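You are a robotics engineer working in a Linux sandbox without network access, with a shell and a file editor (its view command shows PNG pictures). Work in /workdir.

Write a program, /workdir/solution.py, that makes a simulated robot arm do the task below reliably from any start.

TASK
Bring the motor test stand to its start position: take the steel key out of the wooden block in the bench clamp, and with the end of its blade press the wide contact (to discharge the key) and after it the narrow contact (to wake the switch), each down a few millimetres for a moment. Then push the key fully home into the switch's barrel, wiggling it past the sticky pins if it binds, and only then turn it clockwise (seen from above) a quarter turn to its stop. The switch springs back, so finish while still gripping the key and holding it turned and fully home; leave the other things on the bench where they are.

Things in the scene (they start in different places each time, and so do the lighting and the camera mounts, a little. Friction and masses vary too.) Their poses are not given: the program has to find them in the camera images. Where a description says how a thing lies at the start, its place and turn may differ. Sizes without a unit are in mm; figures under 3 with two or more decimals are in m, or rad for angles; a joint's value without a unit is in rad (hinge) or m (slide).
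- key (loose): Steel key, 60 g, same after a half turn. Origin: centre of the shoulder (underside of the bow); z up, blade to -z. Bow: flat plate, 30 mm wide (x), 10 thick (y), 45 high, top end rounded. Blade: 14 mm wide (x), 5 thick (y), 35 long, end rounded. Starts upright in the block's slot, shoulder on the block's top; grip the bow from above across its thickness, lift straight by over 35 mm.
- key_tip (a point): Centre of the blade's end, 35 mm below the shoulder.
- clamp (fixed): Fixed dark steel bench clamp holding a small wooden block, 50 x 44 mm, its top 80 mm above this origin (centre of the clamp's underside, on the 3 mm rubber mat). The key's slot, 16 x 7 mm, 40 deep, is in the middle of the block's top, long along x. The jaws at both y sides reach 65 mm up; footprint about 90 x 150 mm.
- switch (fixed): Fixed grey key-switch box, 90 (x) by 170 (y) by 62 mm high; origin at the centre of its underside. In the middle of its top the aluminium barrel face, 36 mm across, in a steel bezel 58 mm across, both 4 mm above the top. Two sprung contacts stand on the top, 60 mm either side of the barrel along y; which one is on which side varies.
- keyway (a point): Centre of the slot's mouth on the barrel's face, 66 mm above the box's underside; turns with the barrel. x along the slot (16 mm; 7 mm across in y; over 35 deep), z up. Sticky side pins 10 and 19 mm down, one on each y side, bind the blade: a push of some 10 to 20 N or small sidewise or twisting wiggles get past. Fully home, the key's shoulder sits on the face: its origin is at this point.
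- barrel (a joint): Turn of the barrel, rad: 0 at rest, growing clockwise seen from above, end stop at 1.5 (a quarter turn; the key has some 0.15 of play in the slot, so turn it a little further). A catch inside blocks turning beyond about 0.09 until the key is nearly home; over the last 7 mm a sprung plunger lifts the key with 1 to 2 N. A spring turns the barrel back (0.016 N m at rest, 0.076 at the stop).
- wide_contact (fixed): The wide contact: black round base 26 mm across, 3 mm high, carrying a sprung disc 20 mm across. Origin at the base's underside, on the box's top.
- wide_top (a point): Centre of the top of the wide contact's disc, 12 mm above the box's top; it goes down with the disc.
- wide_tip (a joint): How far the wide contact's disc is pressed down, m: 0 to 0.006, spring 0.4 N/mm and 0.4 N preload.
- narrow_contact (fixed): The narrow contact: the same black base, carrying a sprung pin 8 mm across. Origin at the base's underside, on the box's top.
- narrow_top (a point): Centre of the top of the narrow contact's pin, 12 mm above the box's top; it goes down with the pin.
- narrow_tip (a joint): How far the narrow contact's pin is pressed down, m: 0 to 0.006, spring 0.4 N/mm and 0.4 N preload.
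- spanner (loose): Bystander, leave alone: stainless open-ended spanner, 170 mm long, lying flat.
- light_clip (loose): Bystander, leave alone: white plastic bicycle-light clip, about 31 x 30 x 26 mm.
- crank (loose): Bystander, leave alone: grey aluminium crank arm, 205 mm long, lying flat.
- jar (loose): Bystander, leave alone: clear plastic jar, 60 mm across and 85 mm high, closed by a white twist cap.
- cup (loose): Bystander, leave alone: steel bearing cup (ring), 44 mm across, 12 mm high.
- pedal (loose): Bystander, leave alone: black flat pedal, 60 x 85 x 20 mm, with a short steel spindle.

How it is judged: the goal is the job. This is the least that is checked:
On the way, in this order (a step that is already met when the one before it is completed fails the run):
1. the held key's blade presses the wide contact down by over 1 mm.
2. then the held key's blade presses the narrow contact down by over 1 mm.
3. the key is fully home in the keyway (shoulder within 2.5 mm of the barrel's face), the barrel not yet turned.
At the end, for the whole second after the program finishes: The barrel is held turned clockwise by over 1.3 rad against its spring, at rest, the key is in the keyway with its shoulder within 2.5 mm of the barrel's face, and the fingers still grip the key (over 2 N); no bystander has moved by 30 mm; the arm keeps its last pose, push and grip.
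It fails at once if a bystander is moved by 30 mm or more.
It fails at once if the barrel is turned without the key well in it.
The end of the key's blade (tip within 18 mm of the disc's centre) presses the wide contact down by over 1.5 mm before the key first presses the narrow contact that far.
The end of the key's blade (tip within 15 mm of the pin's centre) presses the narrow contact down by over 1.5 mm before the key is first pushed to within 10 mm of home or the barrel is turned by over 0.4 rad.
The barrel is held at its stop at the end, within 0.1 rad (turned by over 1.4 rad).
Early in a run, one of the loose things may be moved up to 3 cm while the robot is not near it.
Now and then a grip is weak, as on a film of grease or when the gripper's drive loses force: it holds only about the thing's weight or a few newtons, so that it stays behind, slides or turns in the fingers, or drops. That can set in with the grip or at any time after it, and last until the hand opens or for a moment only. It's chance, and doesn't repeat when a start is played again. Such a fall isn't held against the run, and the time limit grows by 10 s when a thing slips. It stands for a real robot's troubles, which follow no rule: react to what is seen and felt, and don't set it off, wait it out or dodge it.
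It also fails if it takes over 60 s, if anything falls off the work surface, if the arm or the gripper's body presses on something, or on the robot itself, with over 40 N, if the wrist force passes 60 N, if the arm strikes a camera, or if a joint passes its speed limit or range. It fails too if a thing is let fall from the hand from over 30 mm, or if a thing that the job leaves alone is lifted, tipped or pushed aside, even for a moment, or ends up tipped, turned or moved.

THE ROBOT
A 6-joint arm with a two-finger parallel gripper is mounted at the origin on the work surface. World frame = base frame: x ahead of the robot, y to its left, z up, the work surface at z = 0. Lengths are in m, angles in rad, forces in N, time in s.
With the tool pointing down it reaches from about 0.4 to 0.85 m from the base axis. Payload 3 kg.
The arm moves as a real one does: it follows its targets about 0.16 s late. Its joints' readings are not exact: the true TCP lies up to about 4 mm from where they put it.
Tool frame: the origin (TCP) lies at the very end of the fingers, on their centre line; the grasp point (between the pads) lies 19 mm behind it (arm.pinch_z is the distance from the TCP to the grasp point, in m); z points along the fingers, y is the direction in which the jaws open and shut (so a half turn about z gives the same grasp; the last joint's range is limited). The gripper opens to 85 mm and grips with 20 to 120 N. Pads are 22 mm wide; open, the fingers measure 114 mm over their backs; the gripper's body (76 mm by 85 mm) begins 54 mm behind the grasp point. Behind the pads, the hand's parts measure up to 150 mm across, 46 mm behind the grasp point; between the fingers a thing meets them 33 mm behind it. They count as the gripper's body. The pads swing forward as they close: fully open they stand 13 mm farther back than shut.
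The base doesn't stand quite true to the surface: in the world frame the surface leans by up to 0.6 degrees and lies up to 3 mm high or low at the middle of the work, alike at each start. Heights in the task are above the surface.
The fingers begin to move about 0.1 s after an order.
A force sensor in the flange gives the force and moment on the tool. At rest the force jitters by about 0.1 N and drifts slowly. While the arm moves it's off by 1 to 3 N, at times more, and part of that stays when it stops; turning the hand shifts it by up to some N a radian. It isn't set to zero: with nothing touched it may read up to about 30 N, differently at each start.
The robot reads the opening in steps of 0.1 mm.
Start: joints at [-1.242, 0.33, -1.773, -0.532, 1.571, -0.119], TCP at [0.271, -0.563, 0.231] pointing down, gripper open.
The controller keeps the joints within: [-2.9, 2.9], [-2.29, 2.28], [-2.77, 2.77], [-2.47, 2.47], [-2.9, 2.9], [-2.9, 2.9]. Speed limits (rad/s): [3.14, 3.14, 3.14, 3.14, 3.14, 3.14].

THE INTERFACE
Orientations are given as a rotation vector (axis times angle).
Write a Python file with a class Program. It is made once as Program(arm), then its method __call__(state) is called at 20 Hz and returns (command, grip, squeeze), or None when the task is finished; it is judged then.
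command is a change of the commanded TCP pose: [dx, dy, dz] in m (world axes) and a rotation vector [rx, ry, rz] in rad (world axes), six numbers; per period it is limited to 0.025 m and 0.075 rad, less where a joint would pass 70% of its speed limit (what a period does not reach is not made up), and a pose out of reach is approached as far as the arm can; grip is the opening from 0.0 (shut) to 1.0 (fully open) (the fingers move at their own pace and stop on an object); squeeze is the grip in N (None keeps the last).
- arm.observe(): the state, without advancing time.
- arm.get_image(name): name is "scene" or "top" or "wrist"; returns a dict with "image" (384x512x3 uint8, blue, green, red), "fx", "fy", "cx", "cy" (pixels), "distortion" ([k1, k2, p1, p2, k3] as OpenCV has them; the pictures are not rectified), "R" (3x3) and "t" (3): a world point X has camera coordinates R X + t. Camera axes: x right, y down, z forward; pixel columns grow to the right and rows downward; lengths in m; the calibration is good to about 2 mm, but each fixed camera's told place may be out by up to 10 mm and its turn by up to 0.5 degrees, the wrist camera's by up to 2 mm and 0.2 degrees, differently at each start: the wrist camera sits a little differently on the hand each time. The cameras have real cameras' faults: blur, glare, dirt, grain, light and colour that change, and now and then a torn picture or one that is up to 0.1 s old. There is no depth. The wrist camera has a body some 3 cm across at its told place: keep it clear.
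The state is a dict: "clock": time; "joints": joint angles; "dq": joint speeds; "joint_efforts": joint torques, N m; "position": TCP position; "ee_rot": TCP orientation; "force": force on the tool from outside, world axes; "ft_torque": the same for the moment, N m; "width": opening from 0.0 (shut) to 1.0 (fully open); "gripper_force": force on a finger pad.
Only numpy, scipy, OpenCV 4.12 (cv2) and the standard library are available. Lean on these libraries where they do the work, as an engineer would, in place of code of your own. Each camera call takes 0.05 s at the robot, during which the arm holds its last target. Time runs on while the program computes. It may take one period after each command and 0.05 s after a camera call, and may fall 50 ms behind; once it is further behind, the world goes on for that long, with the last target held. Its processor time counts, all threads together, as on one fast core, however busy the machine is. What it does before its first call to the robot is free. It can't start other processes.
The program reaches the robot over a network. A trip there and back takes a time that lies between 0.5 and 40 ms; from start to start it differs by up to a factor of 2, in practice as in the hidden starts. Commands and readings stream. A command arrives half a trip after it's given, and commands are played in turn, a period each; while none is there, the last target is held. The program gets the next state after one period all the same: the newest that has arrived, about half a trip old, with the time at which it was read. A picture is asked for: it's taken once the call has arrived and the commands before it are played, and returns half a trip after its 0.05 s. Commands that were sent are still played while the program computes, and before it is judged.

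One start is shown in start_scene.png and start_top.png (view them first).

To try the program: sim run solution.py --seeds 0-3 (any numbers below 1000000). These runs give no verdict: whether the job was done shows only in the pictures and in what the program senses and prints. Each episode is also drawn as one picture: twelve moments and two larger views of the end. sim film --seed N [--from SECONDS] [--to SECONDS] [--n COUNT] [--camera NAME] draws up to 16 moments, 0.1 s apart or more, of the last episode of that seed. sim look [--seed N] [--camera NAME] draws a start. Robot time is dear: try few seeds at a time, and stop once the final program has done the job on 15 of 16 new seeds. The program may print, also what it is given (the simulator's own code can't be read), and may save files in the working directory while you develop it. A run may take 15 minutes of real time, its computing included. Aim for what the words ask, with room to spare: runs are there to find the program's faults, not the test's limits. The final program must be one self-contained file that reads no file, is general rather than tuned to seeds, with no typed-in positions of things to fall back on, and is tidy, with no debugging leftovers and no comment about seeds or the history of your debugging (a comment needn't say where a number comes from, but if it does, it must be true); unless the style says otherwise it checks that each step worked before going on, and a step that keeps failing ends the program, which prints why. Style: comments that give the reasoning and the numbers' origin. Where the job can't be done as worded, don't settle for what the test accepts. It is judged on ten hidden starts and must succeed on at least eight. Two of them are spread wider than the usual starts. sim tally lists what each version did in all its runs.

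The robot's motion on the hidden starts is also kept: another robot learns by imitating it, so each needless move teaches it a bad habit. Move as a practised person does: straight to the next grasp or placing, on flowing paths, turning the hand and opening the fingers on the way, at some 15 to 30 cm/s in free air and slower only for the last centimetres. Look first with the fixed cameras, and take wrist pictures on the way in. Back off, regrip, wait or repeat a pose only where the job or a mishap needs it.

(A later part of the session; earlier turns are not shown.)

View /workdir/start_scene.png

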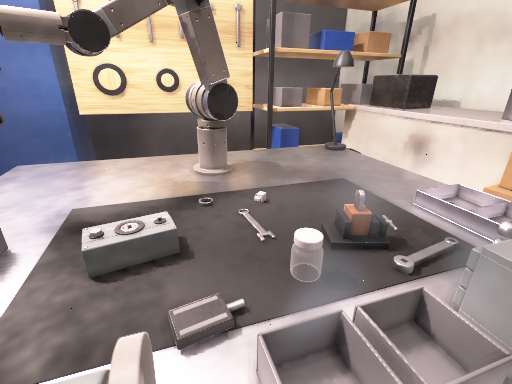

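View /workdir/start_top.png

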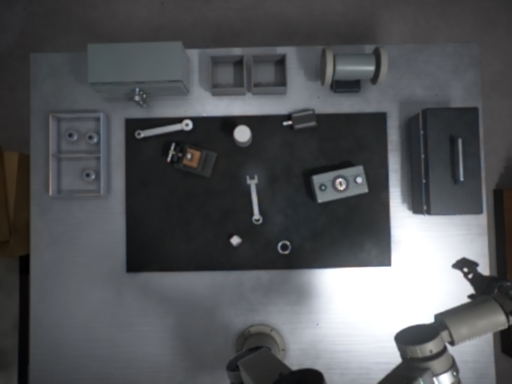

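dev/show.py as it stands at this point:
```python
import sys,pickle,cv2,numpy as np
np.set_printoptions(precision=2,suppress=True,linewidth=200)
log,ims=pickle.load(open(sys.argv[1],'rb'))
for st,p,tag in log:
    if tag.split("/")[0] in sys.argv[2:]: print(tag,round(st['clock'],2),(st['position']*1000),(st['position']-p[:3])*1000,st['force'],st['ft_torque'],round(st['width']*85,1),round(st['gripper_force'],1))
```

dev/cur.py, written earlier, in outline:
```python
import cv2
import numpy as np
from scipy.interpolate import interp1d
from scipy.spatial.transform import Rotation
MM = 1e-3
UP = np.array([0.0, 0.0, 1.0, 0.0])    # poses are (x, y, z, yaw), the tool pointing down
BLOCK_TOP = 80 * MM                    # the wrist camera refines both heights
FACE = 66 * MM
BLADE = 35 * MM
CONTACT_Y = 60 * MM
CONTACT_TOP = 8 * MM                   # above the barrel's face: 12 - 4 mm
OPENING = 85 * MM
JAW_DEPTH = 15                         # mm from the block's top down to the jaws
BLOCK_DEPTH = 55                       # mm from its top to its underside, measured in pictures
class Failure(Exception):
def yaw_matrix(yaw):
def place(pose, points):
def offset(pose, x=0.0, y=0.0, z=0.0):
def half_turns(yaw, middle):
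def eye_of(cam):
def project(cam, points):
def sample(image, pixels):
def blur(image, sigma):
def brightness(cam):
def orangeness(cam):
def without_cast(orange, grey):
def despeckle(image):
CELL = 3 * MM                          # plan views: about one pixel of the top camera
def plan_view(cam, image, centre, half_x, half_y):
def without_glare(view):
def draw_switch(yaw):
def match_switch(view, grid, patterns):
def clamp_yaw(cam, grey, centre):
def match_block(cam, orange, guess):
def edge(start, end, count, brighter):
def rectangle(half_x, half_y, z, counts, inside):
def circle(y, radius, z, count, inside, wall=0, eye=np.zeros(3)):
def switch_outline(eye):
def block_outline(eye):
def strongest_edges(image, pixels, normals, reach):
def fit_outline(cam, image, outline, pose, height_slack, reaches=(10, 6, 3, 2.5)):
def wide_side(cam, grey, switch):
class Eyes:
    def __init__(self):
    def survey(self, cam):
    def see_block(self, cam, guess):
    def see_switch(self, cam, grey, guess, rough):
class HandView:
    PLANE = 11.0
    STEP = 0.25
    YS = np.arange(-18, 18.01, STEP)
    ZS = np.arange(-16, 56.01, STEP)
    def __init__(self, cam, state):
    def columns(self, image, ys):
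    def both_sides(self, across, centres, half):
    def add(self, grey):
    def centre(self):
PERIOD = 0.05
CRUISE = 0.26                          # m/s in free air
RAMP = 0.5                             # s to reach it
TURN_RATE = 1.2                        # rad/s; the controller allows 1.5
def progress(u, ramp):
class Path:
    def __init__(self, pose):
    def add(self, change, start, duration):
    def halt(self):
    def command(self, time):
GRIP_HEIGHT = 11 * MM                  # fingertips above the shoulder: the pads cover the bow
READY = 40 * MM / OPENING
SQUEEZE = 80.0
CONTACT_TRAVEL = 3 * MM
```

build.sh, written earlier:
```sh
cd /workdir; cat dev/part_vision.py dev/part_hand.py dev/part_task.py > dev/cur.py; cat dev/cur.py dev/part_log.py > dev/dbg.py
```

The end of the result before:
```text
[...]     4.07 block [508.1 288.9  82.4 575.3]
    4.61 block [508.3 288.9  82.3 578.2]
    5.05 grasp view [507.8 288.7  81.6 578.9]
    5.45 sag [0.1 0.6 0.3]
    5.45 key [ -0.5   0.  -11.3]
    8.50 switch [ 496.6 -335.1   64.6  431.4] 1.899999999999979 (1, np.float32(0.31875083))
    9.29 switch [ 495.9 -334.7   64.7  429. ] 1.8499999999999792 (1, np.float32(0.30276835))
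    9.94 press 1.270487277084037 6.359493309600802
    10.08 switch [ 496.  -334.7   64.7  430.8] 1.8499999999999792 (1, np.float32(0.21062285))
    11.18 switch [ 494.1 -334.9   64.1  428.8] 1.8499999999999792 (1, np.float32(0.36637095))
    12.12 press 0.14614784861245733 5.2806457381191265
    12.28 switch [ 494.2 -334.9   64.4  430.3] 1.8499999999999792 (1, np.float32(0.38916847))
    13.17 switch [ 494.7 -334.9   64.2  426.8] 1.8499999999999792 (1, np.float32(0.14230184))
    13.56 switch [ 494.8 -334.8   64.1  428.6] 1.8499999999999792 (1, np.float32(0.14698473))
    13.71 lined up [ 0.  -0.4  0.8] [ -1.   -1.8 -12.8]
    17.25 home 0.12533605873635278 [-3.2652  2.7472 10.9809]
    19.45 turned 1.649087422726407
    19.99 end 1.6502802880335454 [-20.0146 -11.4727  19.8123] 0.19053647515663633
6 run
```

```bash
cd /workdir; for f in 472923 9486657 9522872; do python3 dev/show.py data/r_$f.pkl turn | awk 'NR%2==0'; done; python3 dev/show.py data/r_9522872.pkl lift carry press | awk 'NR%2==0' | head -40
```

```bash
cd /workdir; cat > dev/t7.py <<'E'
import sys,pickle,glob,time,os; sys.path.insert(0,'dev')
from cur import *
out=[]
for f in sys.argv[1:]:
    log,ims=pickle.load(open('data/r_%s.pkl'%f,'rb'))
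    i=max(k for k,c in enumerate(ims) if c['tag'].startswith('grasp'))
    H=HandView(ims[i],ims[i]['st'])
    row=[cv2.resize(sample(c['image'],H.pixels)[::-1],None,fx=1,fy=.7) for c in ims[i-1:]]
    row=(row+[row[0]*0]*13)[:13]
    out.append(np.hstack(row))
cv2.imwrite('pics/m.png',np.vstack(out))
E
python3 dev/t7.py 472923 9486657 14135543 10236903 9522872 15480483
```

View /workdir/pics/m.png

```text
turn 15.7 [650.8  127.23  77.49] [0.48 0.12 0.29] [-10.46  -4.12   7.97] [-0.46  0.82 -0.01] 8.9 80.4
turn 15.8 [650.8  127.16  77.47] [0.49 0.05 0.27] [-10.37  -4.11   7.99] [-0.49  0.81 -0.  ] 8.9 80.4
turn 15.9 [650.82 127.18  77.52] [0.51 0.07 0.32] [-10.32  -4.27   8.  ] [-0.49  0.81 -0.01] 8.9 80.4
turn 16.0 [650.84 127.14  77.5 ] [0.52 0.03 0.3 ] [-8.89 -4.12  7.22] [-0.37  0.45  0.01] 8.9 80.3
turn 16.1 [650.83 127.    77.48] [ 0.51 -0.11  0.28] [-9.05 -3.98  6.77] [-0.42  0.43  0.03] 8.9 80.3
turn 16.2 [650.85 126.89  77.46] [ 0.54 -0.23  0.26] [-9.96 -5.1   6.54] [-0.75  0.53  0.04] 8.9 80.3
turn 16.3 [650.85 126.92  77.49] [ 0.54 -0.19  0.29] [-12.5   -7.9    7.91] [-1.2   1.05  0.06] 8.9 80.4
turn 16.4 [650.86 126.84  77.5 ] [ 0.58 -0.25  0.28] [-15.95 -10.7   10.61] [-1.97  1.83  0.08] 8.9 80.6
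turn 16.5 [650.83 126.65  77.42] [ 0.66 -0.39  0.15] [-20.81 -11.15  12.22] [-2.1   2.78  0.12] 8.9 80.9
turn 16.6 [650.83 126.54  77.4 ] [ 0.82 -0.42  0.06] [-24.35 -13.77  14.02] [-2.37  3.66  0.14] 8.9 81.1
turn 16.7 [650.71 126.42  77.32] [ 0.89 -0.45 -0.17] [-24.08 -13.51  21.01] [-2.56  3.65  0.15] 8.9 82.2
turn 16.8 [650.6  126.25  77.24] [ 1.03 -0.52 -0.56] [-29.87 -13.95  29.65] [-2.77  4.71  0.18] 8.9 83.3
turn 16.9 [650.45 126.18  77.13] [ 1.21 -0.49 -1.07] [-34.89 -14.99  37.96] [-3.    5.64  0.2 ] 8.9 84.6
turn 17.0 [650.31 126.21  77.02] [ 1.47 -0.34 -1.57] [-39.1  -15.5   46.69] [-3.09  6.52  0.21] 8.9 86.0
turn 15.52 [569.7  -70.2   78.15] [ 0.43 -0.19  0.24] [ -2.66 -11.54   8.96] [-0.87  0.6   0.04] 8.7 80.8
turn 15.62 [569.72 -70.2   78.15] [ 0.46 -0.18  0.24] [ -2.4  -11.18   8.78] [-0.87  0.61  0.07] 8.7 80.8
turn 15.72 [569.69 -70.19  78.12] [ 0.43 -0.18  0.22] [ -2.41 -11.42   9.15] [-0.87  0.6   0.05] 8.7 80.8
turn 15.82 [569.71 -70.21  78.14] [ 0.45 -0.2   0.24] [ -0.87 -12.98   8.27] [-1.15  0.36  0.05] 8.7 80.7
turn 15.92 [569.69 -70.25  78.14] [ 0.43 -0.23  0.23] [ -2.08 -14.33   8.21] [-1.46  0.45  0.05] 8.7 80.7
turn 16.02 [569.7  -70.27  78.17] [ 0.43 -0.25  0.26] [ -3.4  -17.26   9.25] [-2.11  0.93  0.03] 8.7 80.8
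turn 16.12 [569.6  -70.52  78.13] [ 0.35 -0.48  0.21] [ -5.69 -18.37  10.67] [-2.3   1.48 -0.03] 8.7 80.9
turn 16.22 [569.54 -70.79  78.13] [ 0.33 -0.72  0.19] [ -9.15 -18.95  12.18] [-2.45  2.3  -0.08] 8.7 81.1
turn 16.32 [569.47 -71.04  78.12] [ 0.36 -0.92  0.11] [-12.97 -19.93  14.21] [-2.67  3.17 -0.11] 8.7 81.4
turn 16.42 [569.38 -71.28  78.1 ] [ 0.45 -1.11 -0.  ] [-16.55 -20.89  16.74] [-2.79  4.02 -0.15] 8.7 81.8
turn 16.52 [569.15 -71.5   78.02] [ 0.4  -1.25 -0.3 ] [-18.55 -22.27  25.53] [-3.11  4.45 -0.2 ] 8.7 83.1
turn 16.62 [568.91 -71.65  77.87] [ 0.45 -1.33 -0.79] [-24.51 -22.22  33.66] [-3.08  5.75 -0.18] 8.7 84.5
turn 16.72 [568.67 -71.95  77.76] [ 0.59 -1.61 -1.3 ] [-30.64 -17.54  45.5 ] [-2.09  7.08 -0.22] 8.7 86.3
turn 14.1 [631.92  83.65  82.47] [ 0.46 -0.14  0.18] [-5.78  0.44 21.36] [ 0.07  2.26 -0.06] 8.6 82.1
turn 14.2 [631.9   83.67  82.47] [ 0.52 -0.12  0.13] [-5.48  0.22 21.19] [ 0.07  2.2  -0.06] 8.6 82.1
turn 14.3 [631.92  83.64  82.49] [ 0.6  -0.15  0.1 ] [-5.37  0.47 21.57] [ 0.07  2.18 -0.04] 8.6 82.1
turn 14.4 [631.92  83.66  82.48] [ 0.65 -0.13  0.06] [-4.95 -0.54 20.85] [-0.02  2.16 -0.02] 8.6 82.1
turn 14.5 [631.92  83.64  82.5 ] [ 0.72 -0.15  0.03] [-5.89 -1.25 21.65] [-0.17  2.29 -0.  ] 8.6 82.1
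turn 14.6 [631.89  83.62  82.44] [ 0.79 -0.16 -0.08] [-7.62 -1.76 22.03] [-0.38  2.57 -0.01] 8.6 82.2
turn 14.7 [631.78  83.56  82.37] [ 0.76 -0.23 -0.3 ] [-7.53 -4.86 28.68] [-0.82  2.36  0.01] 8.6 83.2
turn 14.8 [631.71  83.55  82.32] [ 0.8  -0.23 -0.54] [-8.45 -4.95 31.05] [-0.99  2.52  0.02] 8.6 83.5
turn 14.9 [631.68  83.51  82.3 ] [ 0.9  -0.27 -0.77] [-9.86 -5.6  32.72] [-1.03  2.52  0.05] 8.6 83.8
turn 15.0 [631.66  83.46  82.29] [ 1.03 -0.31 -1.06] [-11.51  -8.5   37.05] [-1.58  2.74  0.06] 8.6 84.2
turn 15.1 [631.57  83.32  82.24] [ 1.13 -0.4  -1.45] [-13.46  -8.74  40.58] [-1.77  3.26  0.07] 8.6 84.9
turn 15.2 [631.49  83.16  82.17] [ 1.28 -0.5  -1.91] [-16.62  -9.11  45.5 ] [-1.96  3.79  0.08] 8.6 85.6
turn 15.3 [631.37  83.01  82.07] [ 1.45 -0.59 -2.41] [-21.2  -10.26  51.85] [-2.23  4.53  0.12] 8.6 86.7
turn 15.4 [631.18  82.93  82.14] [ 1.57 -0.6  -2.74] [-18.88 -10.4   47.15] [-2.29  3.99  0.12] 8.6 86.2
turn 15.5 [630.8   82.89  82.22] [ 1.44 -0.57 -3.06] [-15.99 -10.33  43.23] [-2.36  3.3   0.13] 8.6 85.4
turn 15.6 [630.39  82.93  82.28] [ 1.22 -0.49 -3.31] [-13.25  -7.49  36.67] [-1.74  2.63  0.13] 8.6 84.5
turn 15.7 [629.99  83.02  82.33] [ 0.98 -0.4  -3.5 ] [-10.07  -3.04  31.81] [-0.78  1.97  0.14] 8.6 83.7
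turn 15.8 [629.68  83.06  82.39] [ 0.79 -0.36 -3.59] [-8.88  0.78 27.46] [-0.12  1.54  0.15] 8.6 83.0
turn 15.9 [629.43  83.08  82.45] [ 0.63 -0.34 -3.63] [-6.26  2.35 23.51] [0.16 1.   0.14] 8.6 82.5
turn 16.0 [629.27  83.09  82.47] [ 0.51 -0.33 -3.63] [-3.91  3.31 19.77] [0.23 0.42 0.15] 8.6 82.0
turn 16.1 [629.17  83.1   82.51] [ 0.44 -0.32 -3.59] [-2.5   3.29 17.83] [0.25 0.01 0.12] 8.6 81.6
turn 16.2 [629.08  83.11  82.5 ] [ 0.35 -0.31 -3.6 ] [-1.7   3.12 16.97] [ 0.27 -0.19  0.19] 8.6 81.5
turn 16.3 [629.05  83.12  82.5 ] [ 0.32 -0.3  -3.6 ] [-1.82  3.   17.01] [ 0.24 -0.26  0.22] 8.6 81.5
turn 16.4 [629.04  83.11  82.52] [ 0.31 -0.31 -3.59] [-1.23  2.96 16.92] [ 0.24 -0.33  0.23] 8.6 81.4
turn 16.5 [629.03  83.1   82.52] [ 0.31 -0.32 -3.59] [-0.96  3.32 16.72] [ 0.22 -0.39  0.19] 8.6 81.4
turn 16.6 [629.02  83.09  82.49] [ 0.29 -0.33 -3.62] [-0.84  3.37 16.81] [ 0.24 -0.38  0.18] 8.6 81.4
lift 4.1 [ 559.11 -111.04   95.79] [ 0.33  0.   -0.15] [5.81 1.16 9.32] [ 0.06  0.13 -0.06] 8.6 80.5
lift 4.2 [ 559.1  -111.02   95.79] [-2.43  0.57 -4.01] [5.69 1.09 9.33] [ 0.06  0.14 -0.04] 8.6 80.5
lift 4.3 [ 559.13 -111.01   95.81] [ -2.45   0.59 -12.84] [5.87 1.32 9.42] [ 0.09  0.13 -0.08] 8.6 80.5
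lift 4.4 [ 558.92 -110.94   95.74] [ -2.66   0.65 -26.13] [ 8.55  0.24 18.29] [-0.13 -0.42 -0.07] 8.6 81.9
lift 4.5 [ 557.74 -110.49   99.12] [ -3.46   1.03 -37.71] [14.88  1.88  3.88] [ 0.42 -1.95 -0.06] 8.6 79.6
carry 4.6 [ 557.96 -110.57  109.6 ] [ -2.15  -0.08 -40.45] [10.32  1.65  5.71] [ 0.26 -1.1  -0.05] 8.6 79.6
carry 4.7 [ 557.93 -110.57  122.97] [ -3.89  -5.05 -35.93] [10.35  2.73  5.03] [ 0.24 -1.03 -0.07] 8.6 79.7
carry 4.8 [ 557.23 -110.1   136.01] [-10.97 -15.88 -26.74] [5.75 0.84 5.95] [ 0.02  0.09 -0.06] 8.6 79.8
carry 4.9 [ 558.3  -106.51  146.38] [-20.04 -30.13 -16.97] [5.73 0.26 7.13] [ 0.    0.12 -0.04] 8.6 79.8
carry 5.0 [563.12 -98.2  153.14] [-27.67 -43.68 -10.21] [ 4.82 -0.21  6.62] [ 0.    0.14 -0.05] 8.6 79.8
carry 5.1 [571.94 -83.95 158.99] [-31.71 -52.03  -4.35] [4.56 0.41 6.66] [ 0.03  0.1  -0.05] 8.6 79.8
carry 5.2 [583.43 -65.   161.67] [-32.54 -54.73  -1.68] [ 4.91 -0.01  6.71] [ 0.05  0.12 -0.07] 8.6 79.8
carry 5.3 [595.73 -43.58 162.08] [-30.1  -50.62  -1.27] [ 4.57 -0.    6.13] [ 0.07  0.09 -0.05] 8.6 79.8
carry/spot_switch 5.4 [607.95 -22.11 162.12] [-25.54 -42.63  -1.23] [ 4.63 -0.36  5.71] [ 0.11  0.08 -0.05] 8.6 79.8
carry 5.6 [626.52  11.25 162.05] [ -6.95 -11.43  -0.8 ] [5.09 0.41 6.8 ] [ 0.16  0.04 -0.05] 8.6 79.9
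carry 5.7 [630.32  18.06 162.08] [ 2.06 -5.35  2.43] [4.49 0.13 5.34] [ 0.1   0.07 -0.04] 8.6 79.9
carry 5.8 [631.67  21.1  162.11] [ 8.63 -3.02  9.44] [4.46 0.66 5.47] [ 0.09  0.12 -0.05] 8.6 79.9
carry 5.9 [630.59  22.44 161.  ] [ 8.71 -1.85 17.99] [5.02 0.14 6.79] [ 0.08  0.05 -0.05] 8.6 79.9
carry 6.0 [626.64  23.41 156.36] [ 4.76 -0.88 23.01] [ 4.51 -0.46  7.15] [ 0.08  0.11 -0.05] 8.6 79.9
carry 6.1 [623.91  23.93 148.2 ] [ 2.03 -0.35 21.84] [ 4.18 -0.35  7.3 ] [ 0.09  0.1  -0.06] 8.6 79.9
press 6.2 [622.67  24.12 138.49] [ 0.79 -0.18 15.91] [4.59 0.56 6.77] [ 0.08  0.09 -0.06] 8.6 79.9
press 6.39 [621.94  24.23 125.43] [-0.01 -0.26  4.26] [4.56 0.37 6.36] [ 0.08  0.09 -0.06] 8.6 79.9
press 6.49 [622.05  24.26 123.52] [ 0.02 -0.42  3.76] [ 4.74 -0.43  7.62] [ 0.06  0.15 -0.05] 8.6 79.9
press 6.59 [622.27  24.35 122.28] [ 0.23 -0.34  2.61] [ 2.54 -1.05 15.07] [-0.05  0.58 -0.04] 8.6 81.2
press 7.83 [639.26 127.56 137.57] [  0.82 -16.1    9.44] [4.23 0.72 7.29] [ 0.16  0.08 -0.05] 8.6 79.9
press 8.03 [639.17 142.05 131.69] [ 0.75 -0.88  6.7 ] [4.59 0.37 6.33] [ 0.1   0.09 -0.06] 8.6 79.9
press 8.12 [638.5  143.19 129.13] [0.02 0.33 6.66] [ 3.86 -0.    5.8 ] [ 0.09  0.12 -0.04] 8.6 79.9
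press 8.22 [640.31 143.4  128.43] [1.84 0.54 6.11] [ 4.36 -0.35  6.34] [ 0.09  0.07 -0.05] 8.6 79.9
press 8.32 [640.54 143.44 126.1 ] [2.07 0.58 3.79] [4.84 0.06 6.13] [ 0.09  0.08 -0.04] 8.6 79.9
press 8.43 [639.73 143.37 124.12] [1.26 0.51 1.8 ] [4.79 0.46 7.24] [ 0.1   0.04 -0.05] 8.6 80.0
press 8.53 [639.27 143.31 123.33] [0.8  0.45 1.3 ] [4.54 0.42 7.93] [ 0.1   0.03 -0.05] 8.6 80.0
press 8.62 [638.97 143.27 122.93] [0.5  0.41 1.3 ] [4.77 0.17 8.4 ] [ 0.09  0.02 -0.05] 8.6 80.0
```

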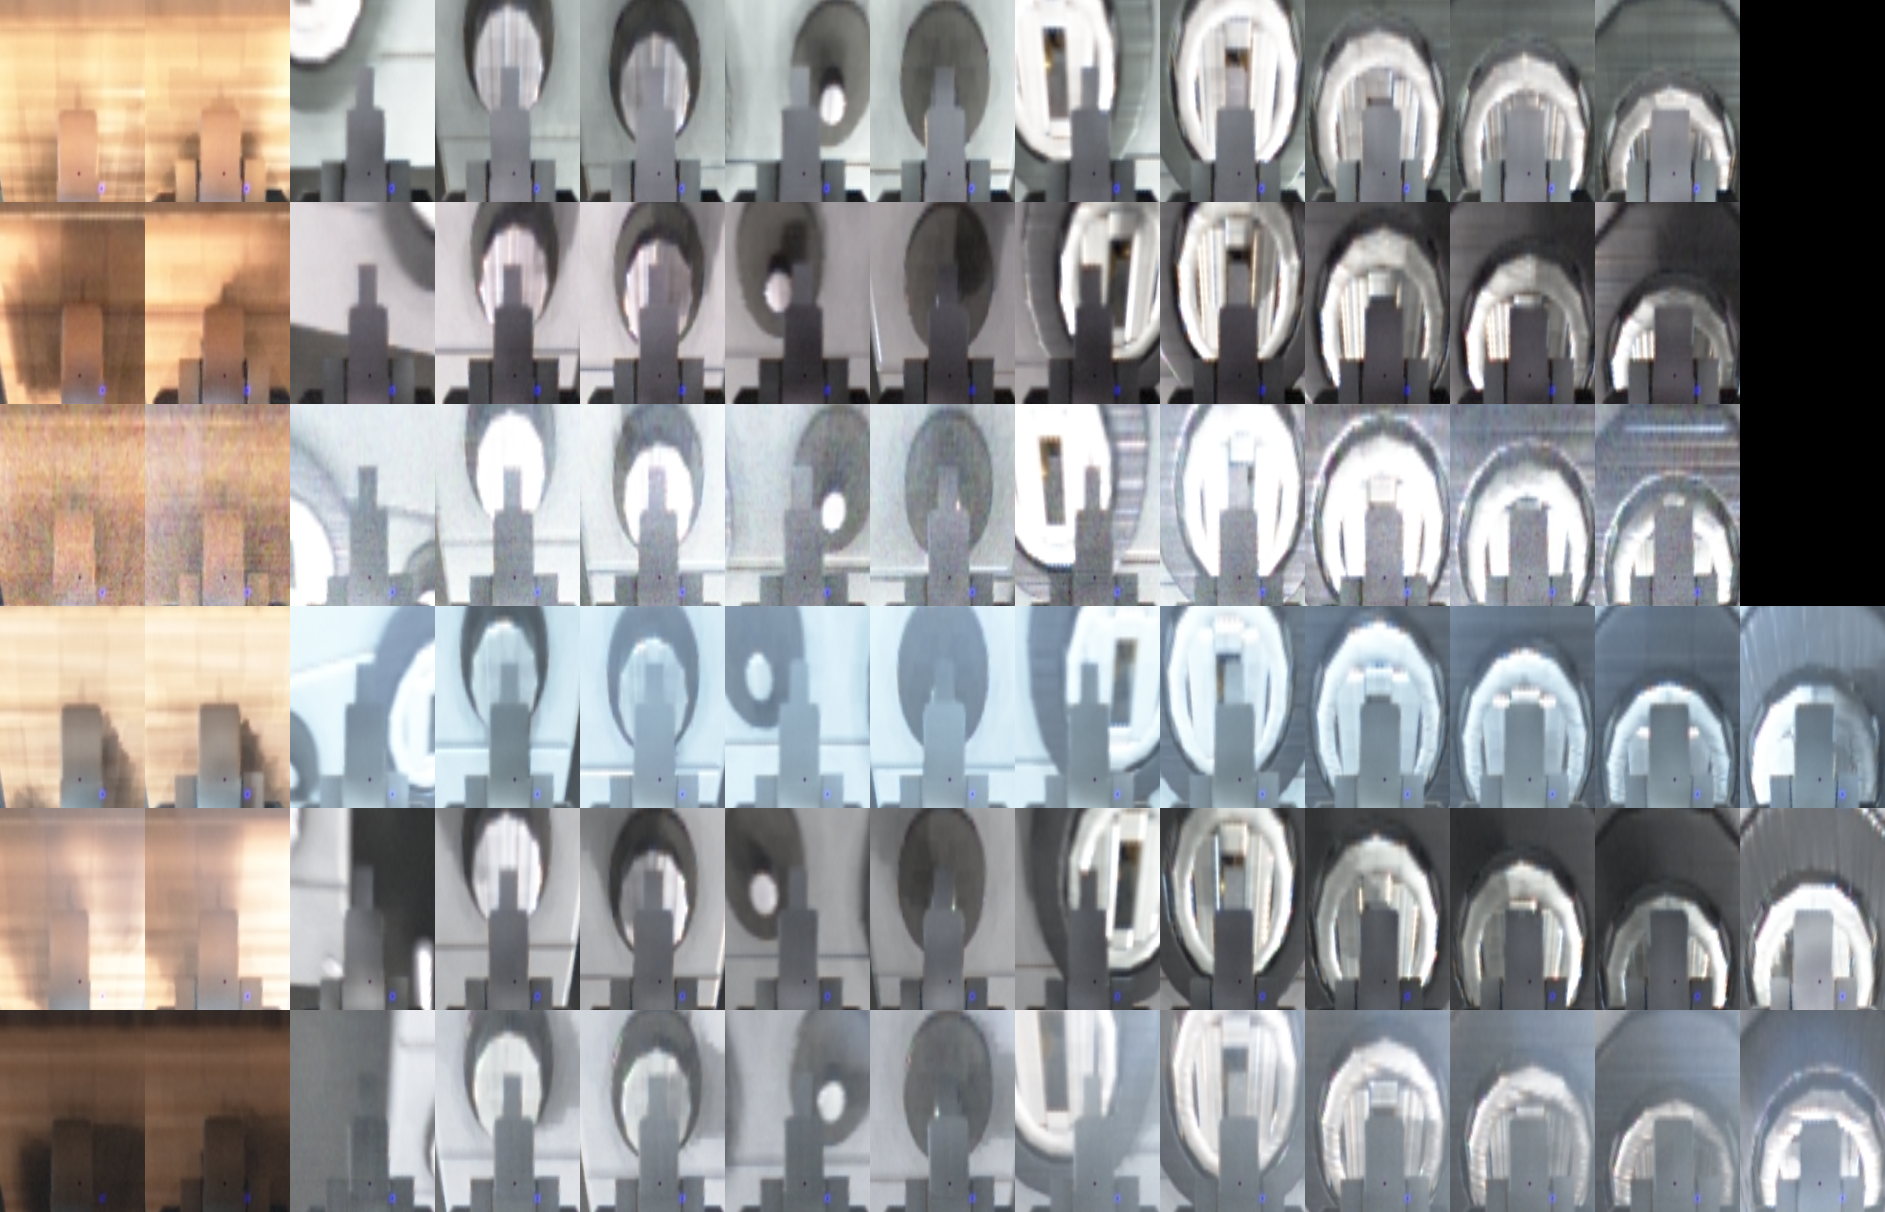

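```bash
cd /workdir; cat > dev/t8.py <<'E'
import sys,pickle,glob,time,os; sys.path.insert(0,'dev')
from cur import *
from scipy.optimize import least_squares
np.set_printoptions(precision=2,suppress=True,linewidth=200)
Q=[];P=[];A=[]
for f in glob.glob('data/r_*'):
    log,ims=pickle.load(open(f,'rb'))
    for st,p,tag in log[::3]: Q.append(st['joints']);P.append(st['position']);A.append(Rotation.from_rotvec(st['ee_rot']).as_matrix()[:,2])
Q=np.array(Q);P=np.array(P);A=np.array(A)
r=P[:,0]*np.cos(Q[:,0])+P[:,1]*np.sin(Q[:,0]); t=-P[:,0]*np.sin(Q[:,0])+P[:,1]*np.cos(Q[:,0])
a=Q[:,1];b=Q[:,1]-Q[:,2];c=Q[:,1]-Q[:,2]+Q[:,3]-np.pi/2; e=Q[:,4]-np.pi/2
M=np.c_[np.sin(a),np.cos(a),np.sin(b),np.cos(b),c,e,np.ones(len(a))]
for n,v in(('r',r),('z',P[:,2]),('t',t)):
    s=np.linalg.lstsq(M,v,rcond=None)[0]; print(n,s*1000,(M@s-v).std()*1000)
print(c.std(),e.std())
E=Eyes()
for f in sorted(glob.glob('data/r_*'),key=os.path.getmtime):
    log,ims=pickle.load(open(f,'rb')); 
    k=[c for c in ims if c['tag'].startswith(('line_up','insert','turn'))]
    if k[-1]['tag']!='turn': continue
    def yaw(c): x=Rotation.from_rotvec(c['st']['ee_rot']).apply((1,0,0)); return np.arctan2(x[1],x[0])
    g=np.r_[k[0]['st']['position'][:2],.065,yaw(k[0])]
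    ps=[]
    for c in k:
        g,sh=fit_outline(c,despeckle(brightness(c)),switch_outline,g,.01,(8,5,2.5)); ps.append(g); 
    D=(yaw_matrix(yaw(k[-1]))-yaw_matrix(yaw(k[-2])))[:2,:2]
    print(f,ps[0]*1000,ps[-2]*1000,ps[-1]*1000,round(sh,2),'axis in told frame',np.linalg.solve(D,(ps[-1]-ps[-2])[:2])*1000)
E
python3 dev/t8.py
python3 -c "
import pickle,cv2
d=pickle.load(open('data/g_1799214465795.pkl','rb'))['wrist']['image']
import glob,numpy as np
L=[d]+[pickle.load(open(f,'rb'))[1][1]['image'] for f in glob.glob('data/s_*')]
M=[pickle.load(open(f,'rb'))[1][2]['image'] for f in glob.glob('data/r_*')][:8]
a=np.vstack([np.hstack([i[230:370,100:420] for i in L[k:k+2]]) for k in (0,2)])
b=np.vstack([np.hstack([i[220:320,180:340] for i in M[k:k+4]]) for k in (0,4)])
cv2.imwrite('pics/m.png',cv2.resize(np.vstack([a,b]),None,fx=3,fy=3,interpolation=cv2.INTER_CUBIC))"
```

View /workdir/pics/m.png

```text
r [ 361.9    -0.02  314.81    0.03 -227.12   -0.1   232.08] 0.0019937953378355317
z [   0.    361.92    0.03  314.81 -231.8    -0.42   48.56] 0.0019691826308303323
t [  0.     0.     0.    -0.     0.   226.9   74.19] 4.001579057449549e-07
0.0032630053341698865 0.0006980504602989284
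data/r_215455386.pkl [ 547.82  136.72   65.9  -436.31] [ 547.97  136.46   66.53 -435.71] [ 548.43  138.65   65.61 -437.87] 0.49 axis in told frame [-0.7  -1.31]
data/r_215455383.pkl [ 607.16 -274.71   65.53 -328.3 ] [ 607.25 -274.84   66.09 -328.97] [ 605.5  -274.07   65.2  -332.33] 0.52 axis in told frame [ 0.88 -0.92]
data/r_10236903.pkl [ 529.67 -250.9    64.97  332.96] [ 529.69 -250.77   65.58  333.81] [ 529.02 -251.26   65.01  331.32] 0.56 axis in told frame [ 0.5  -0.22]
data/r_9522872.pkl [ 629.08   83.93   66.36 -119.99] [ 628.53   84.28   66.66 -128.91] [ 628.92   84.22   66.58 -119.69] 0.54 axis in told frame [-0.19  0.18]
data/r_15480483.pkl [ 494.81 -334.78   64.11  428.74] [ 495.16 -334.97   65.3   428.99] [ 492.34 -335.     64.5   426.01] 0.54 axis in told frame [ 0.76 -1.76]
```

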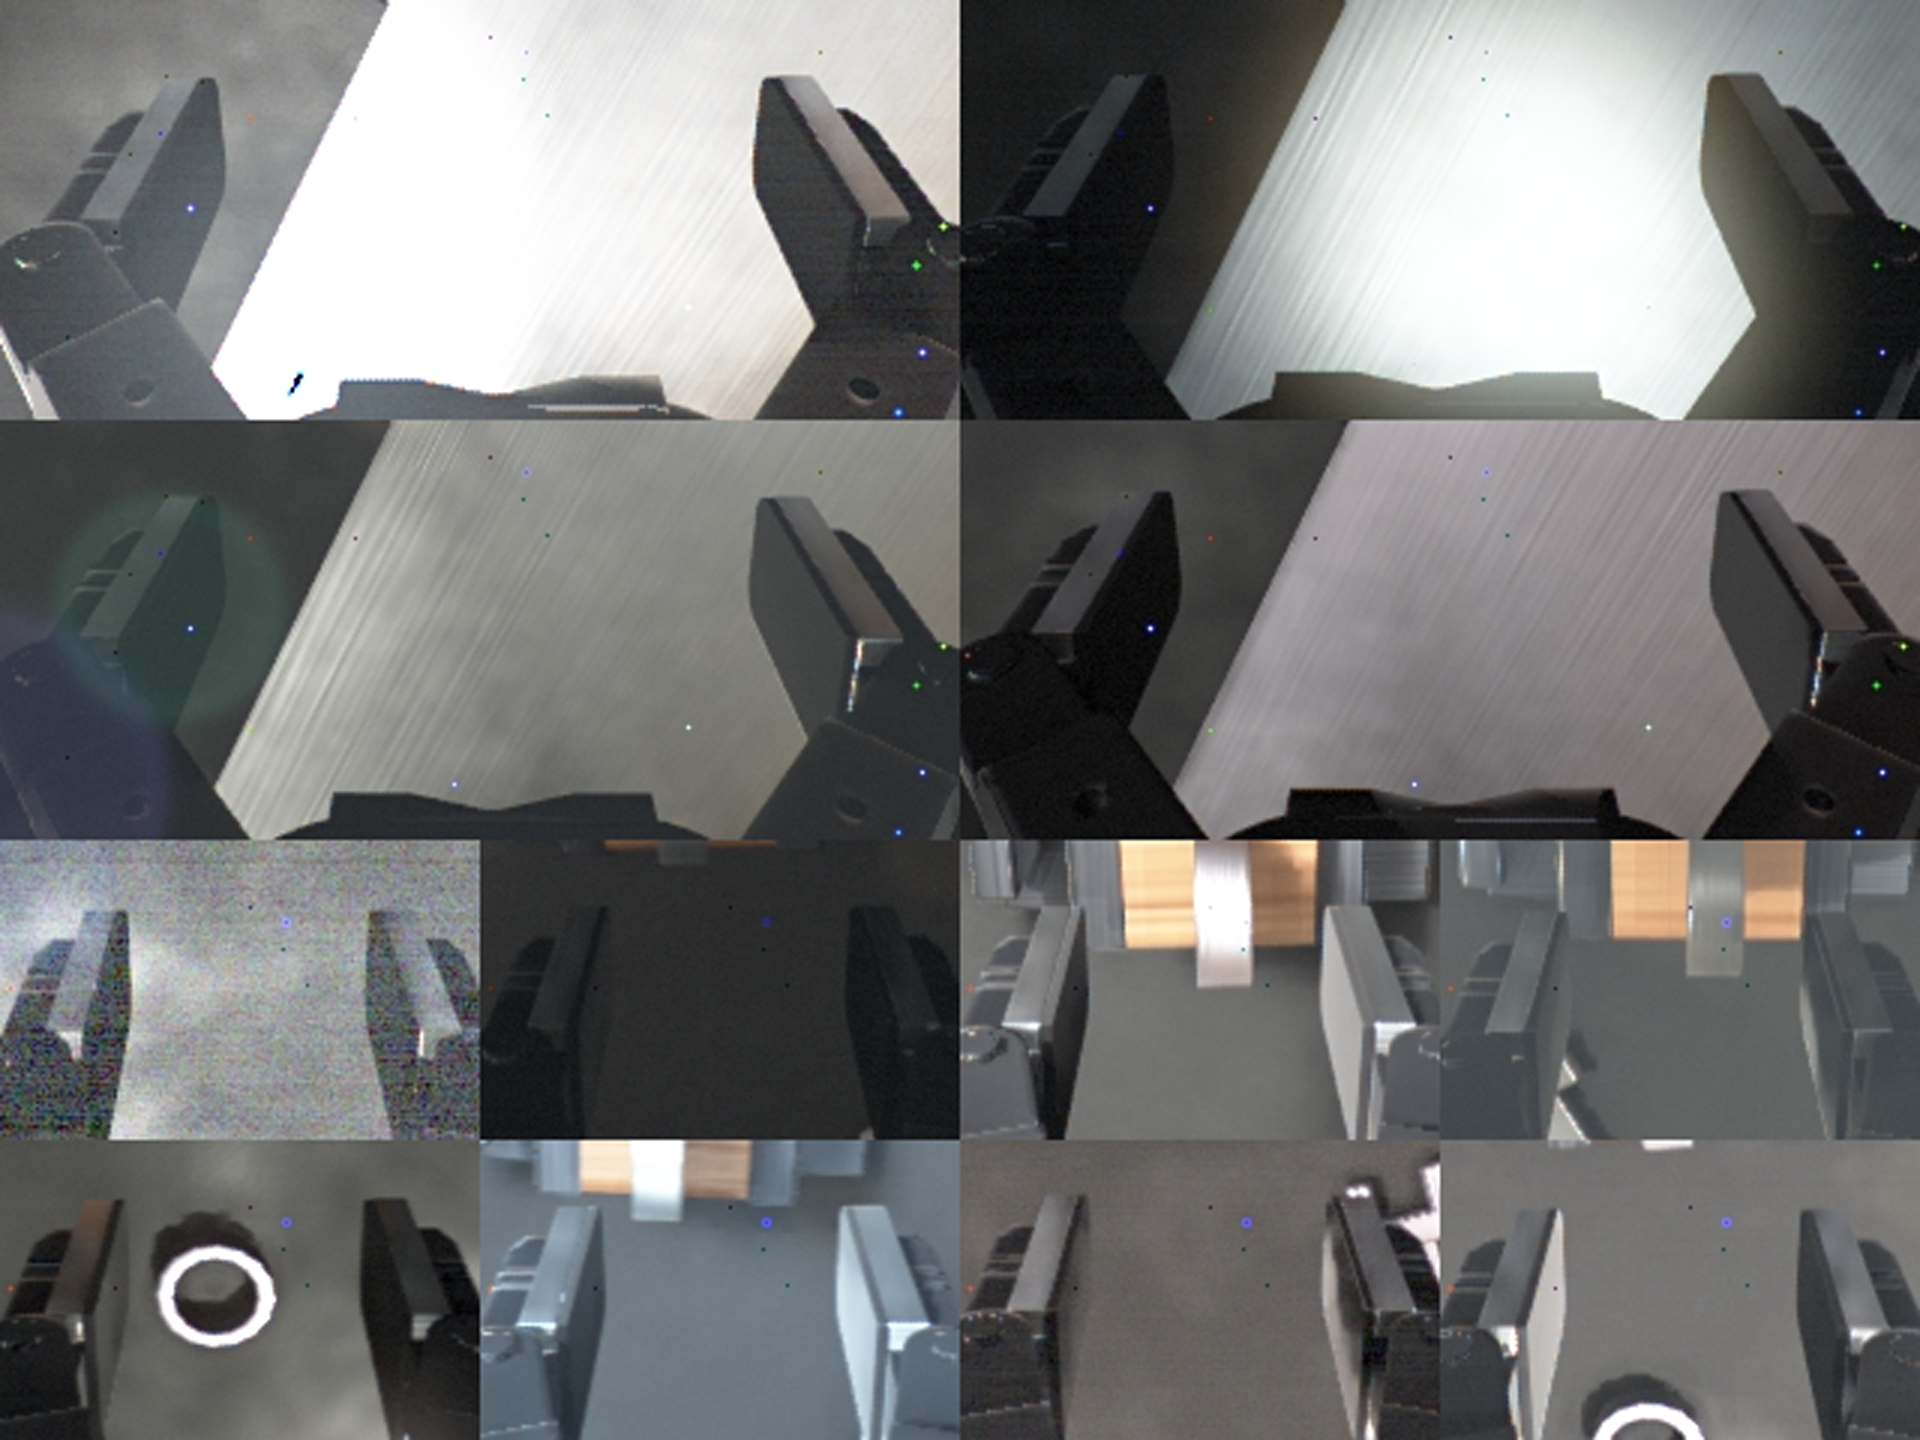

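```bash
cd /workdir; cat > dev/t9.py <<'E'
import sys,pickle,glob,time,os; sys.path.insert(0,'dev')
from cur import *
import cur
np.set_printoptions(precision=2,suppress=True,linewidth=200)
def yaw(c): x=Rotation.from_rotvec(c['st']['ee_rot']).apply((1,0,0)); return np.arctan2(x[1],x[0])
def lin(c,g): return ((c['image']/255.)**g*255).astype(np.float32)
ch={'r-b':lambda c:orangeness(c),'lin':lambda c:(lambda i:i[...,2]-i[...,0])(lin(c,2.2)),'linR':lambda c:lin(c,2.2)[...,2],'g-b':lambda c:(lambda i:i[...,2]+i[...,1]-2*i[...,0])(lin(c,1)),'r-.6b':lambda c:(lambda i:i[...,2]-.6*i[...,0])(lin(c,2.2))}
R={k:[] for k in ch}
for f in sorted(glob.glob('data/r_*'),key=os.path.getmtime):
    log,ims=pickle.load(open(f,'rb'))
    c=[c for c in ims if c['tag'].startswith('line_up')][0]
    g,_=fit_outline(c,despeckle(brightness(c)),switch_outline,np.r_[c['st']['position'][:2],.065,yaw(c)],.01,(8,5,2.5))
    zh=[st['position'][2] for st,p,t in log if t.startswith('insert')][-3]; zg=[st['position'][2] for st,p,t in log if t=='lift'][0]
    zb=zg-(zh-g[2]); cs=[c for c in ims if c['tag'].startswith(('reach','grasp'))]; cs=cs[-4:-1]
    b=np.r_[cs[-1]['st']['position'][:2],.08,yaw(cs[-1])]
    for k,fn in ch.items():
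        r=[]
        for c in cs:
            p0=match_block(c,despeckle(orangeness(c)),b)
            p0,_=fit_outline(c,despeckle(orangeness(c)),block_outline,p0,.002,(6,4,3))
            p,sh=fit_outline(c,despeckle(fn(c)),block_outline,p0,.02,(3,2.5,2.5)); r.append((p[2]-zb)*1000)
        R[k].append(r)
    print(f,round(zb*1000,1))
for k in R: a=np.array(R[k]); print(k,a.mean(0),a.std(0),a[:,1])
E
python3 dev/t9.py
cat > dev/t10.py <<'E'
import sys,pickle,glob,time,os; sys.path.insert(0,'dev')
from cur import *
np.set_printoptions(precision=2,suppress=True,linewidth=200)
d=pickle.load(open('data/g_1799214465795.pkl','rb')); L=[dict(d['wrist'],st=d['st'])]
for f in sorted(glob.glob('data/s_*')): c=pickle.load(open(f,'rb'))[1][1]; L.append(dict(c,st=c['after']))
c=L[0]; tool=Rotation.from_rotvec(c['st']['ee_rot']).as_matrix()
cam=dict(c,R=c['R']@tool,t=c['R']@c['st']['position']+c['t']); print(eye_of(cam)*1000)
out=[]
for c in L:
    im=cv2.resize(c['image'],None,fx=5,fy=5,interpolation=cv2.INTER_CUBIC); im=(255*(im/255.)**.6).astype(np.uint8)
    for s in(1,-1):
        for a,b in(((11,42.5,-13),(-11,42.5,-13)),((-11,42.5,-13),(-11,42.5,-45)),((11,42.5,-13),(11,49,-13)),((11,49,-13),(11,49,-45)),((11,42.5,-13),(11,42.5,-45))):
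            for u in project(cam,np.linspace(a,b,8)*(1,s,1)*MM): cv2.circle(im,tuple(int(v) for v in u*5+2),1,(0,255,0),-1)
    out.append(np.hstack([im[1230:1700,550:950],im[1230:1700,1650:2050]]))
cv2.imwrite('pics/m.png',np.vstack([np.hstack(out[:2]),np.hstack(out[2:])]))
E
python3 dev/t10.py
```

View /workdir/pics/m.png

```text
data/r_215455386.pkl 79.0
data/r_215455383.pkl 81.3
data/r_14135543.pkl 80.4
data/r_9486657.pkl 78.2
data/r_472923.pkl 77.9
data/r_10236903.pkl 80.5
data/r_9522872.pkl 79.5
data/r_15480483.pkl 80.7
r-b [ 3.57  2.06 -0.29] [2.25 1.2  2.19] [1.1  2.31 1.81 3.66 0.72 0.98 4.27 1.66]
lin [ 0.93  0.47 -1.24] [1.78 1.34 2.32] [-0.3   0.38  0.29  1.43 -0.29 -0.8   3.58 -0.54]
linR [ 0.71  0.24 -0.4 ] [1.34 0.57 3.33] [-0.06  0.27  0.2   1.1  -0.26 -0.54  1.18  0.01]
g-b [ 2.97  1.67 -0.51] [1.8  1.06 2.09] [0.85 2.05 1.11 3.24 0.34 0.85 3.39 1.51]
r-.6b [ 0.83  0.32 -0.32] [1.45 0.78 3.27] [-0.11  0.34  0.27  1.3  -0.31 -0.54  1.86 -0.2 ]
[  81.1    -0.47 -143.77]
```

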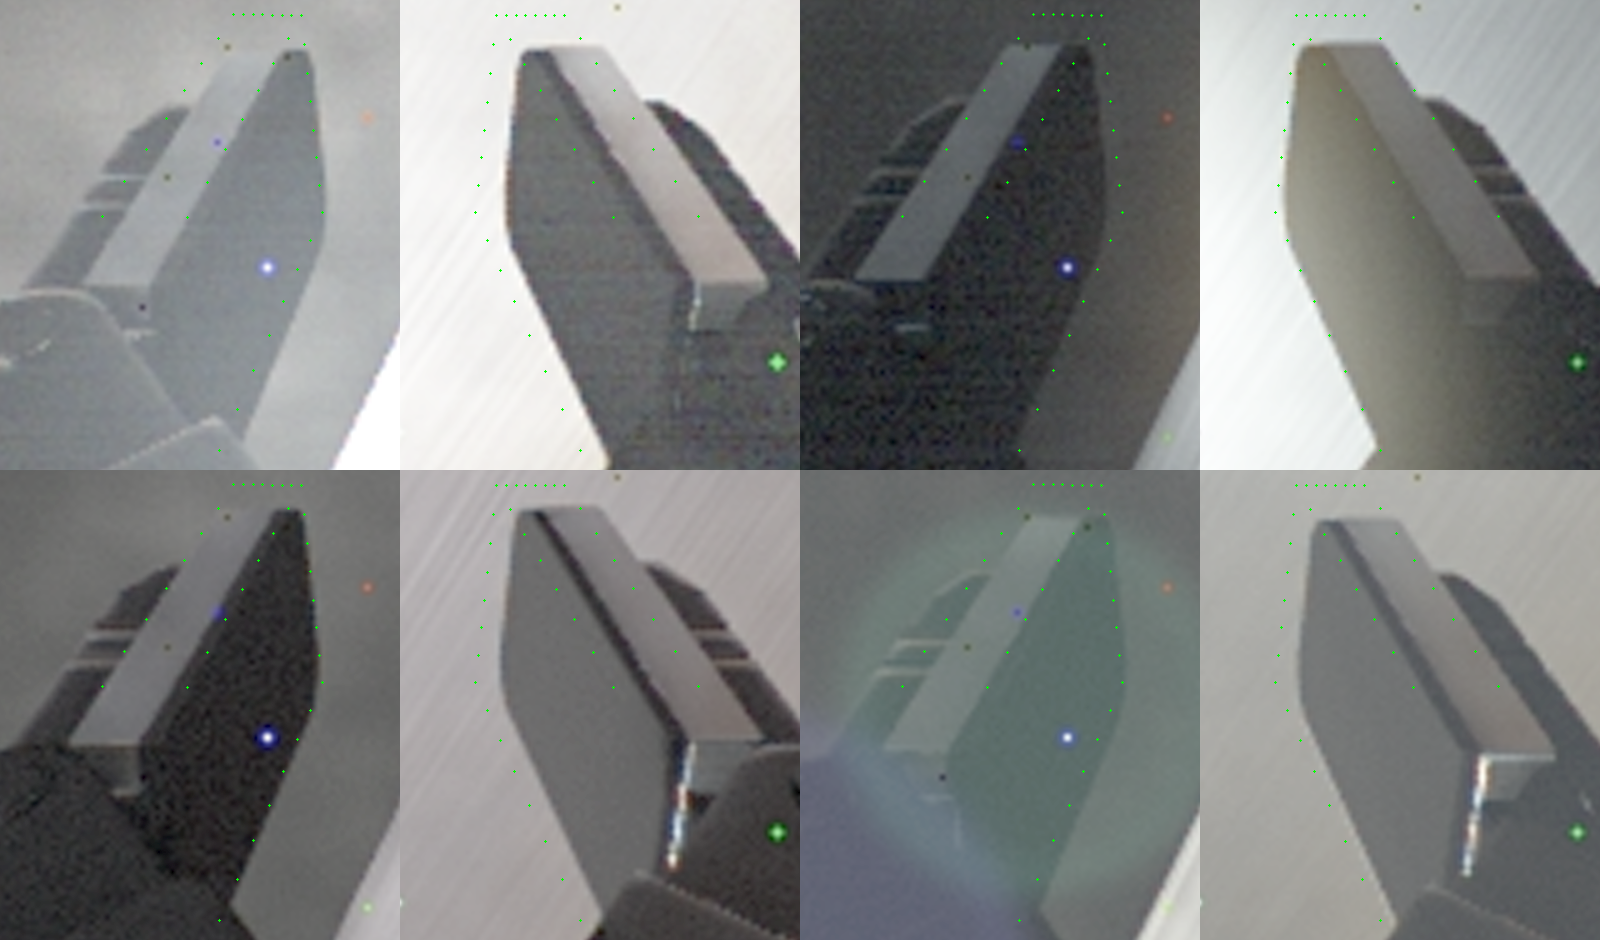

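```bash
cd /workdir; cat > dev/part_hand.py <<'E'


def in_tool_frame(cam, state):
    """The wrist camera's told pose relative to the tool; the arm must be at rest."""
    tool = Rotation.from_rotvec(state["ee_rot"]).as_matrix()
    return dict(cam, R=cam["R"] @ tool, t=cam["R"] @ state["position"] + cam["t"])


def mount_error(cam, inner=42.7, outer=49.4, tip=-17.3, dbg=False):
    """Where the tool's origin really is, as the told camera pose has it, from the open pads."""
    image = despeckle(brightness(cam))
    edges = (((10, inner, tip), (-8, inner, tip)), ((-11, inner, tip - 4), (-11, inner, tip - 30)),
             ((11, inner + 0.5, tip), (11, outer - 0.5, tip)), ((11, outer, tip - 1), (11, outer, tip - 8)))
    steps = np.arange(-9, 9.01, 0.25)
    rows, profiles = [], []
    for side in (1, -1):
        for start, end in edges:
            points = np.linspace(start, end, 20) * (1, side, 1) * MM
            pixels = project(cam, points)
            normal = (pixels[-1] - pixels[0])[::-1] * (1, -1)
            normal /= np.linalg.norm(normal)
            seen = sample(image, pixels[:, None] + normal * steps[:, None]).mean(0)
            profiles.append(np.sqrt(abs(np.gradient(seen))))
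            rows.append([np.mean((project(cam, points + d) - pixels) @ normal) for d in np.eye(3) * MM])
    def score(shift):
        return sum(np.interp(shift @ row, steps, p) for row, p in zip(rows, profiles)) - 0.05 * shift[..., 2] ** 2
    best = np.zeros(3)
    for span in (3.5, 0.5):
        trials = best + np.stack(np.meshgrid(*[np.linspace(-span, span, 21)] * 3), -1).reshape(-1, 3)
        best = trials[np.argmax(score(trials))]
    if dbg:
        for row, p in zip(rows, profiles):
            w = p * (abs(steps - best @ row) < 2); print('   ', np.array(row), round(steps[w.argmax()] - best @ row, 2), round(float(w.max()), 1))
    return best * MM
E
sh dev/build.sh; cat > dev/t10.py <<'E'
import sys,pickle,glob,time,os; sys.path.insert(0,'dev')
from cur import *
np.set_printoptions(precision=2,suppress=True,linewidth=200)
d=pickle.load(open('data/g_1799214465795.pkl','rb')); L=[dict(d['wrist'],st=d['st'])]
for f in sorted(glob.glob('data/s_*')): c=pickle.load(open(f,'rb'))[1][1]; L.append(dict(c,st=c['after']))
cam=in_tool_frame(L[0],L[0]['st'])
for c,n in zip(L,('0','1: y -0.4','3: .88 .92(1.1) z65.5','2: -.7 1.31 z66')):
    t=time.process_time(); print(n,mount_error(dict(cam,image=c['image']),dbg=True)*1000,time.process_time()-t)
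E
python3 dev/t10.py
```

```text
    [-0.    2.09 -0.71] -1.52 4.1
    [0.99 2.11 0.  ] 0.75 4.3
    [1.92 0.   1.06] -1.29 3.3
    [ 1.31  1.84 -0.  ] 0.24 2.2
    [0.   2.09 0.69] 0.67 2.6
    [-0.97  2.12 -0.  ] -0.93 2.2
    [-1.92 -0.   -1.06] -1.71 0.6
    [-1.3   1.85  0.  ] -0.5 1.2
0 [-0.85  1.7   0.4 ] 0.011423847999999959
    [-0.    2.09 -0.71] -1.38 3.4
    [0.99 2.11 0.  ] 0.44 3.3
    [1.92 0.   1.06] -1.0 3.0
    [ 1.31  1.84 -0.  ] 0.45 3.0
    [0.   2.09 0.69] 1.31 1.3
    [-0.97  2.12 -0.  ] -0.24 1.1
    [-1.92 -0.   -1.06] 1.0 1.2
    [-1.3   1.85  0.  ] -0.21 1.5
1: y -0.4 [-0.35 -0.4   0.4 ] 0.008848297000000116
    [-0.    2.09 -0.71] -1.58 2.9
    [0.99 2.11 0.  ] 0.72 2.5
    [1.92 0.   1.06] -1.0 2.6
    [ 1.31  1.84 -0.  ] 0.21 2.2
    [0.   2.09 0.69] 0.32 2.4
    [-0.97  2.12 -0.  ] -1.3 2.0
    [-1.92 -0.   -1.06] 2.0 0.9
    [-1.3   1.85  0.  ] -0.15 0.6
3: .88 .92(1.1) z65.5 [0.25 1.2  0.25] 0.00862242000000002
    [-0.    2.09 -0.71] -1.79 2.5
    [0.99 2.11 0.  ] 0.5 2.5
    [1.92 0.   1.06] -1.24 2.4
    [ 1.31  1.84 -0.  ] -0.12 1.9
    [0.   2.09 0.69] 1.58 1.1
    [-0.97  2.12 -0.  ] -0.53 1.1
    [-1.92 -0.   -1.06] 0.24 1.3
    [-1.3   1.85  0.  ] -0.23 1.2
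2: -.7 1.31 z66 [-0.9   1.25  0.45] 0.008703908999999843
```

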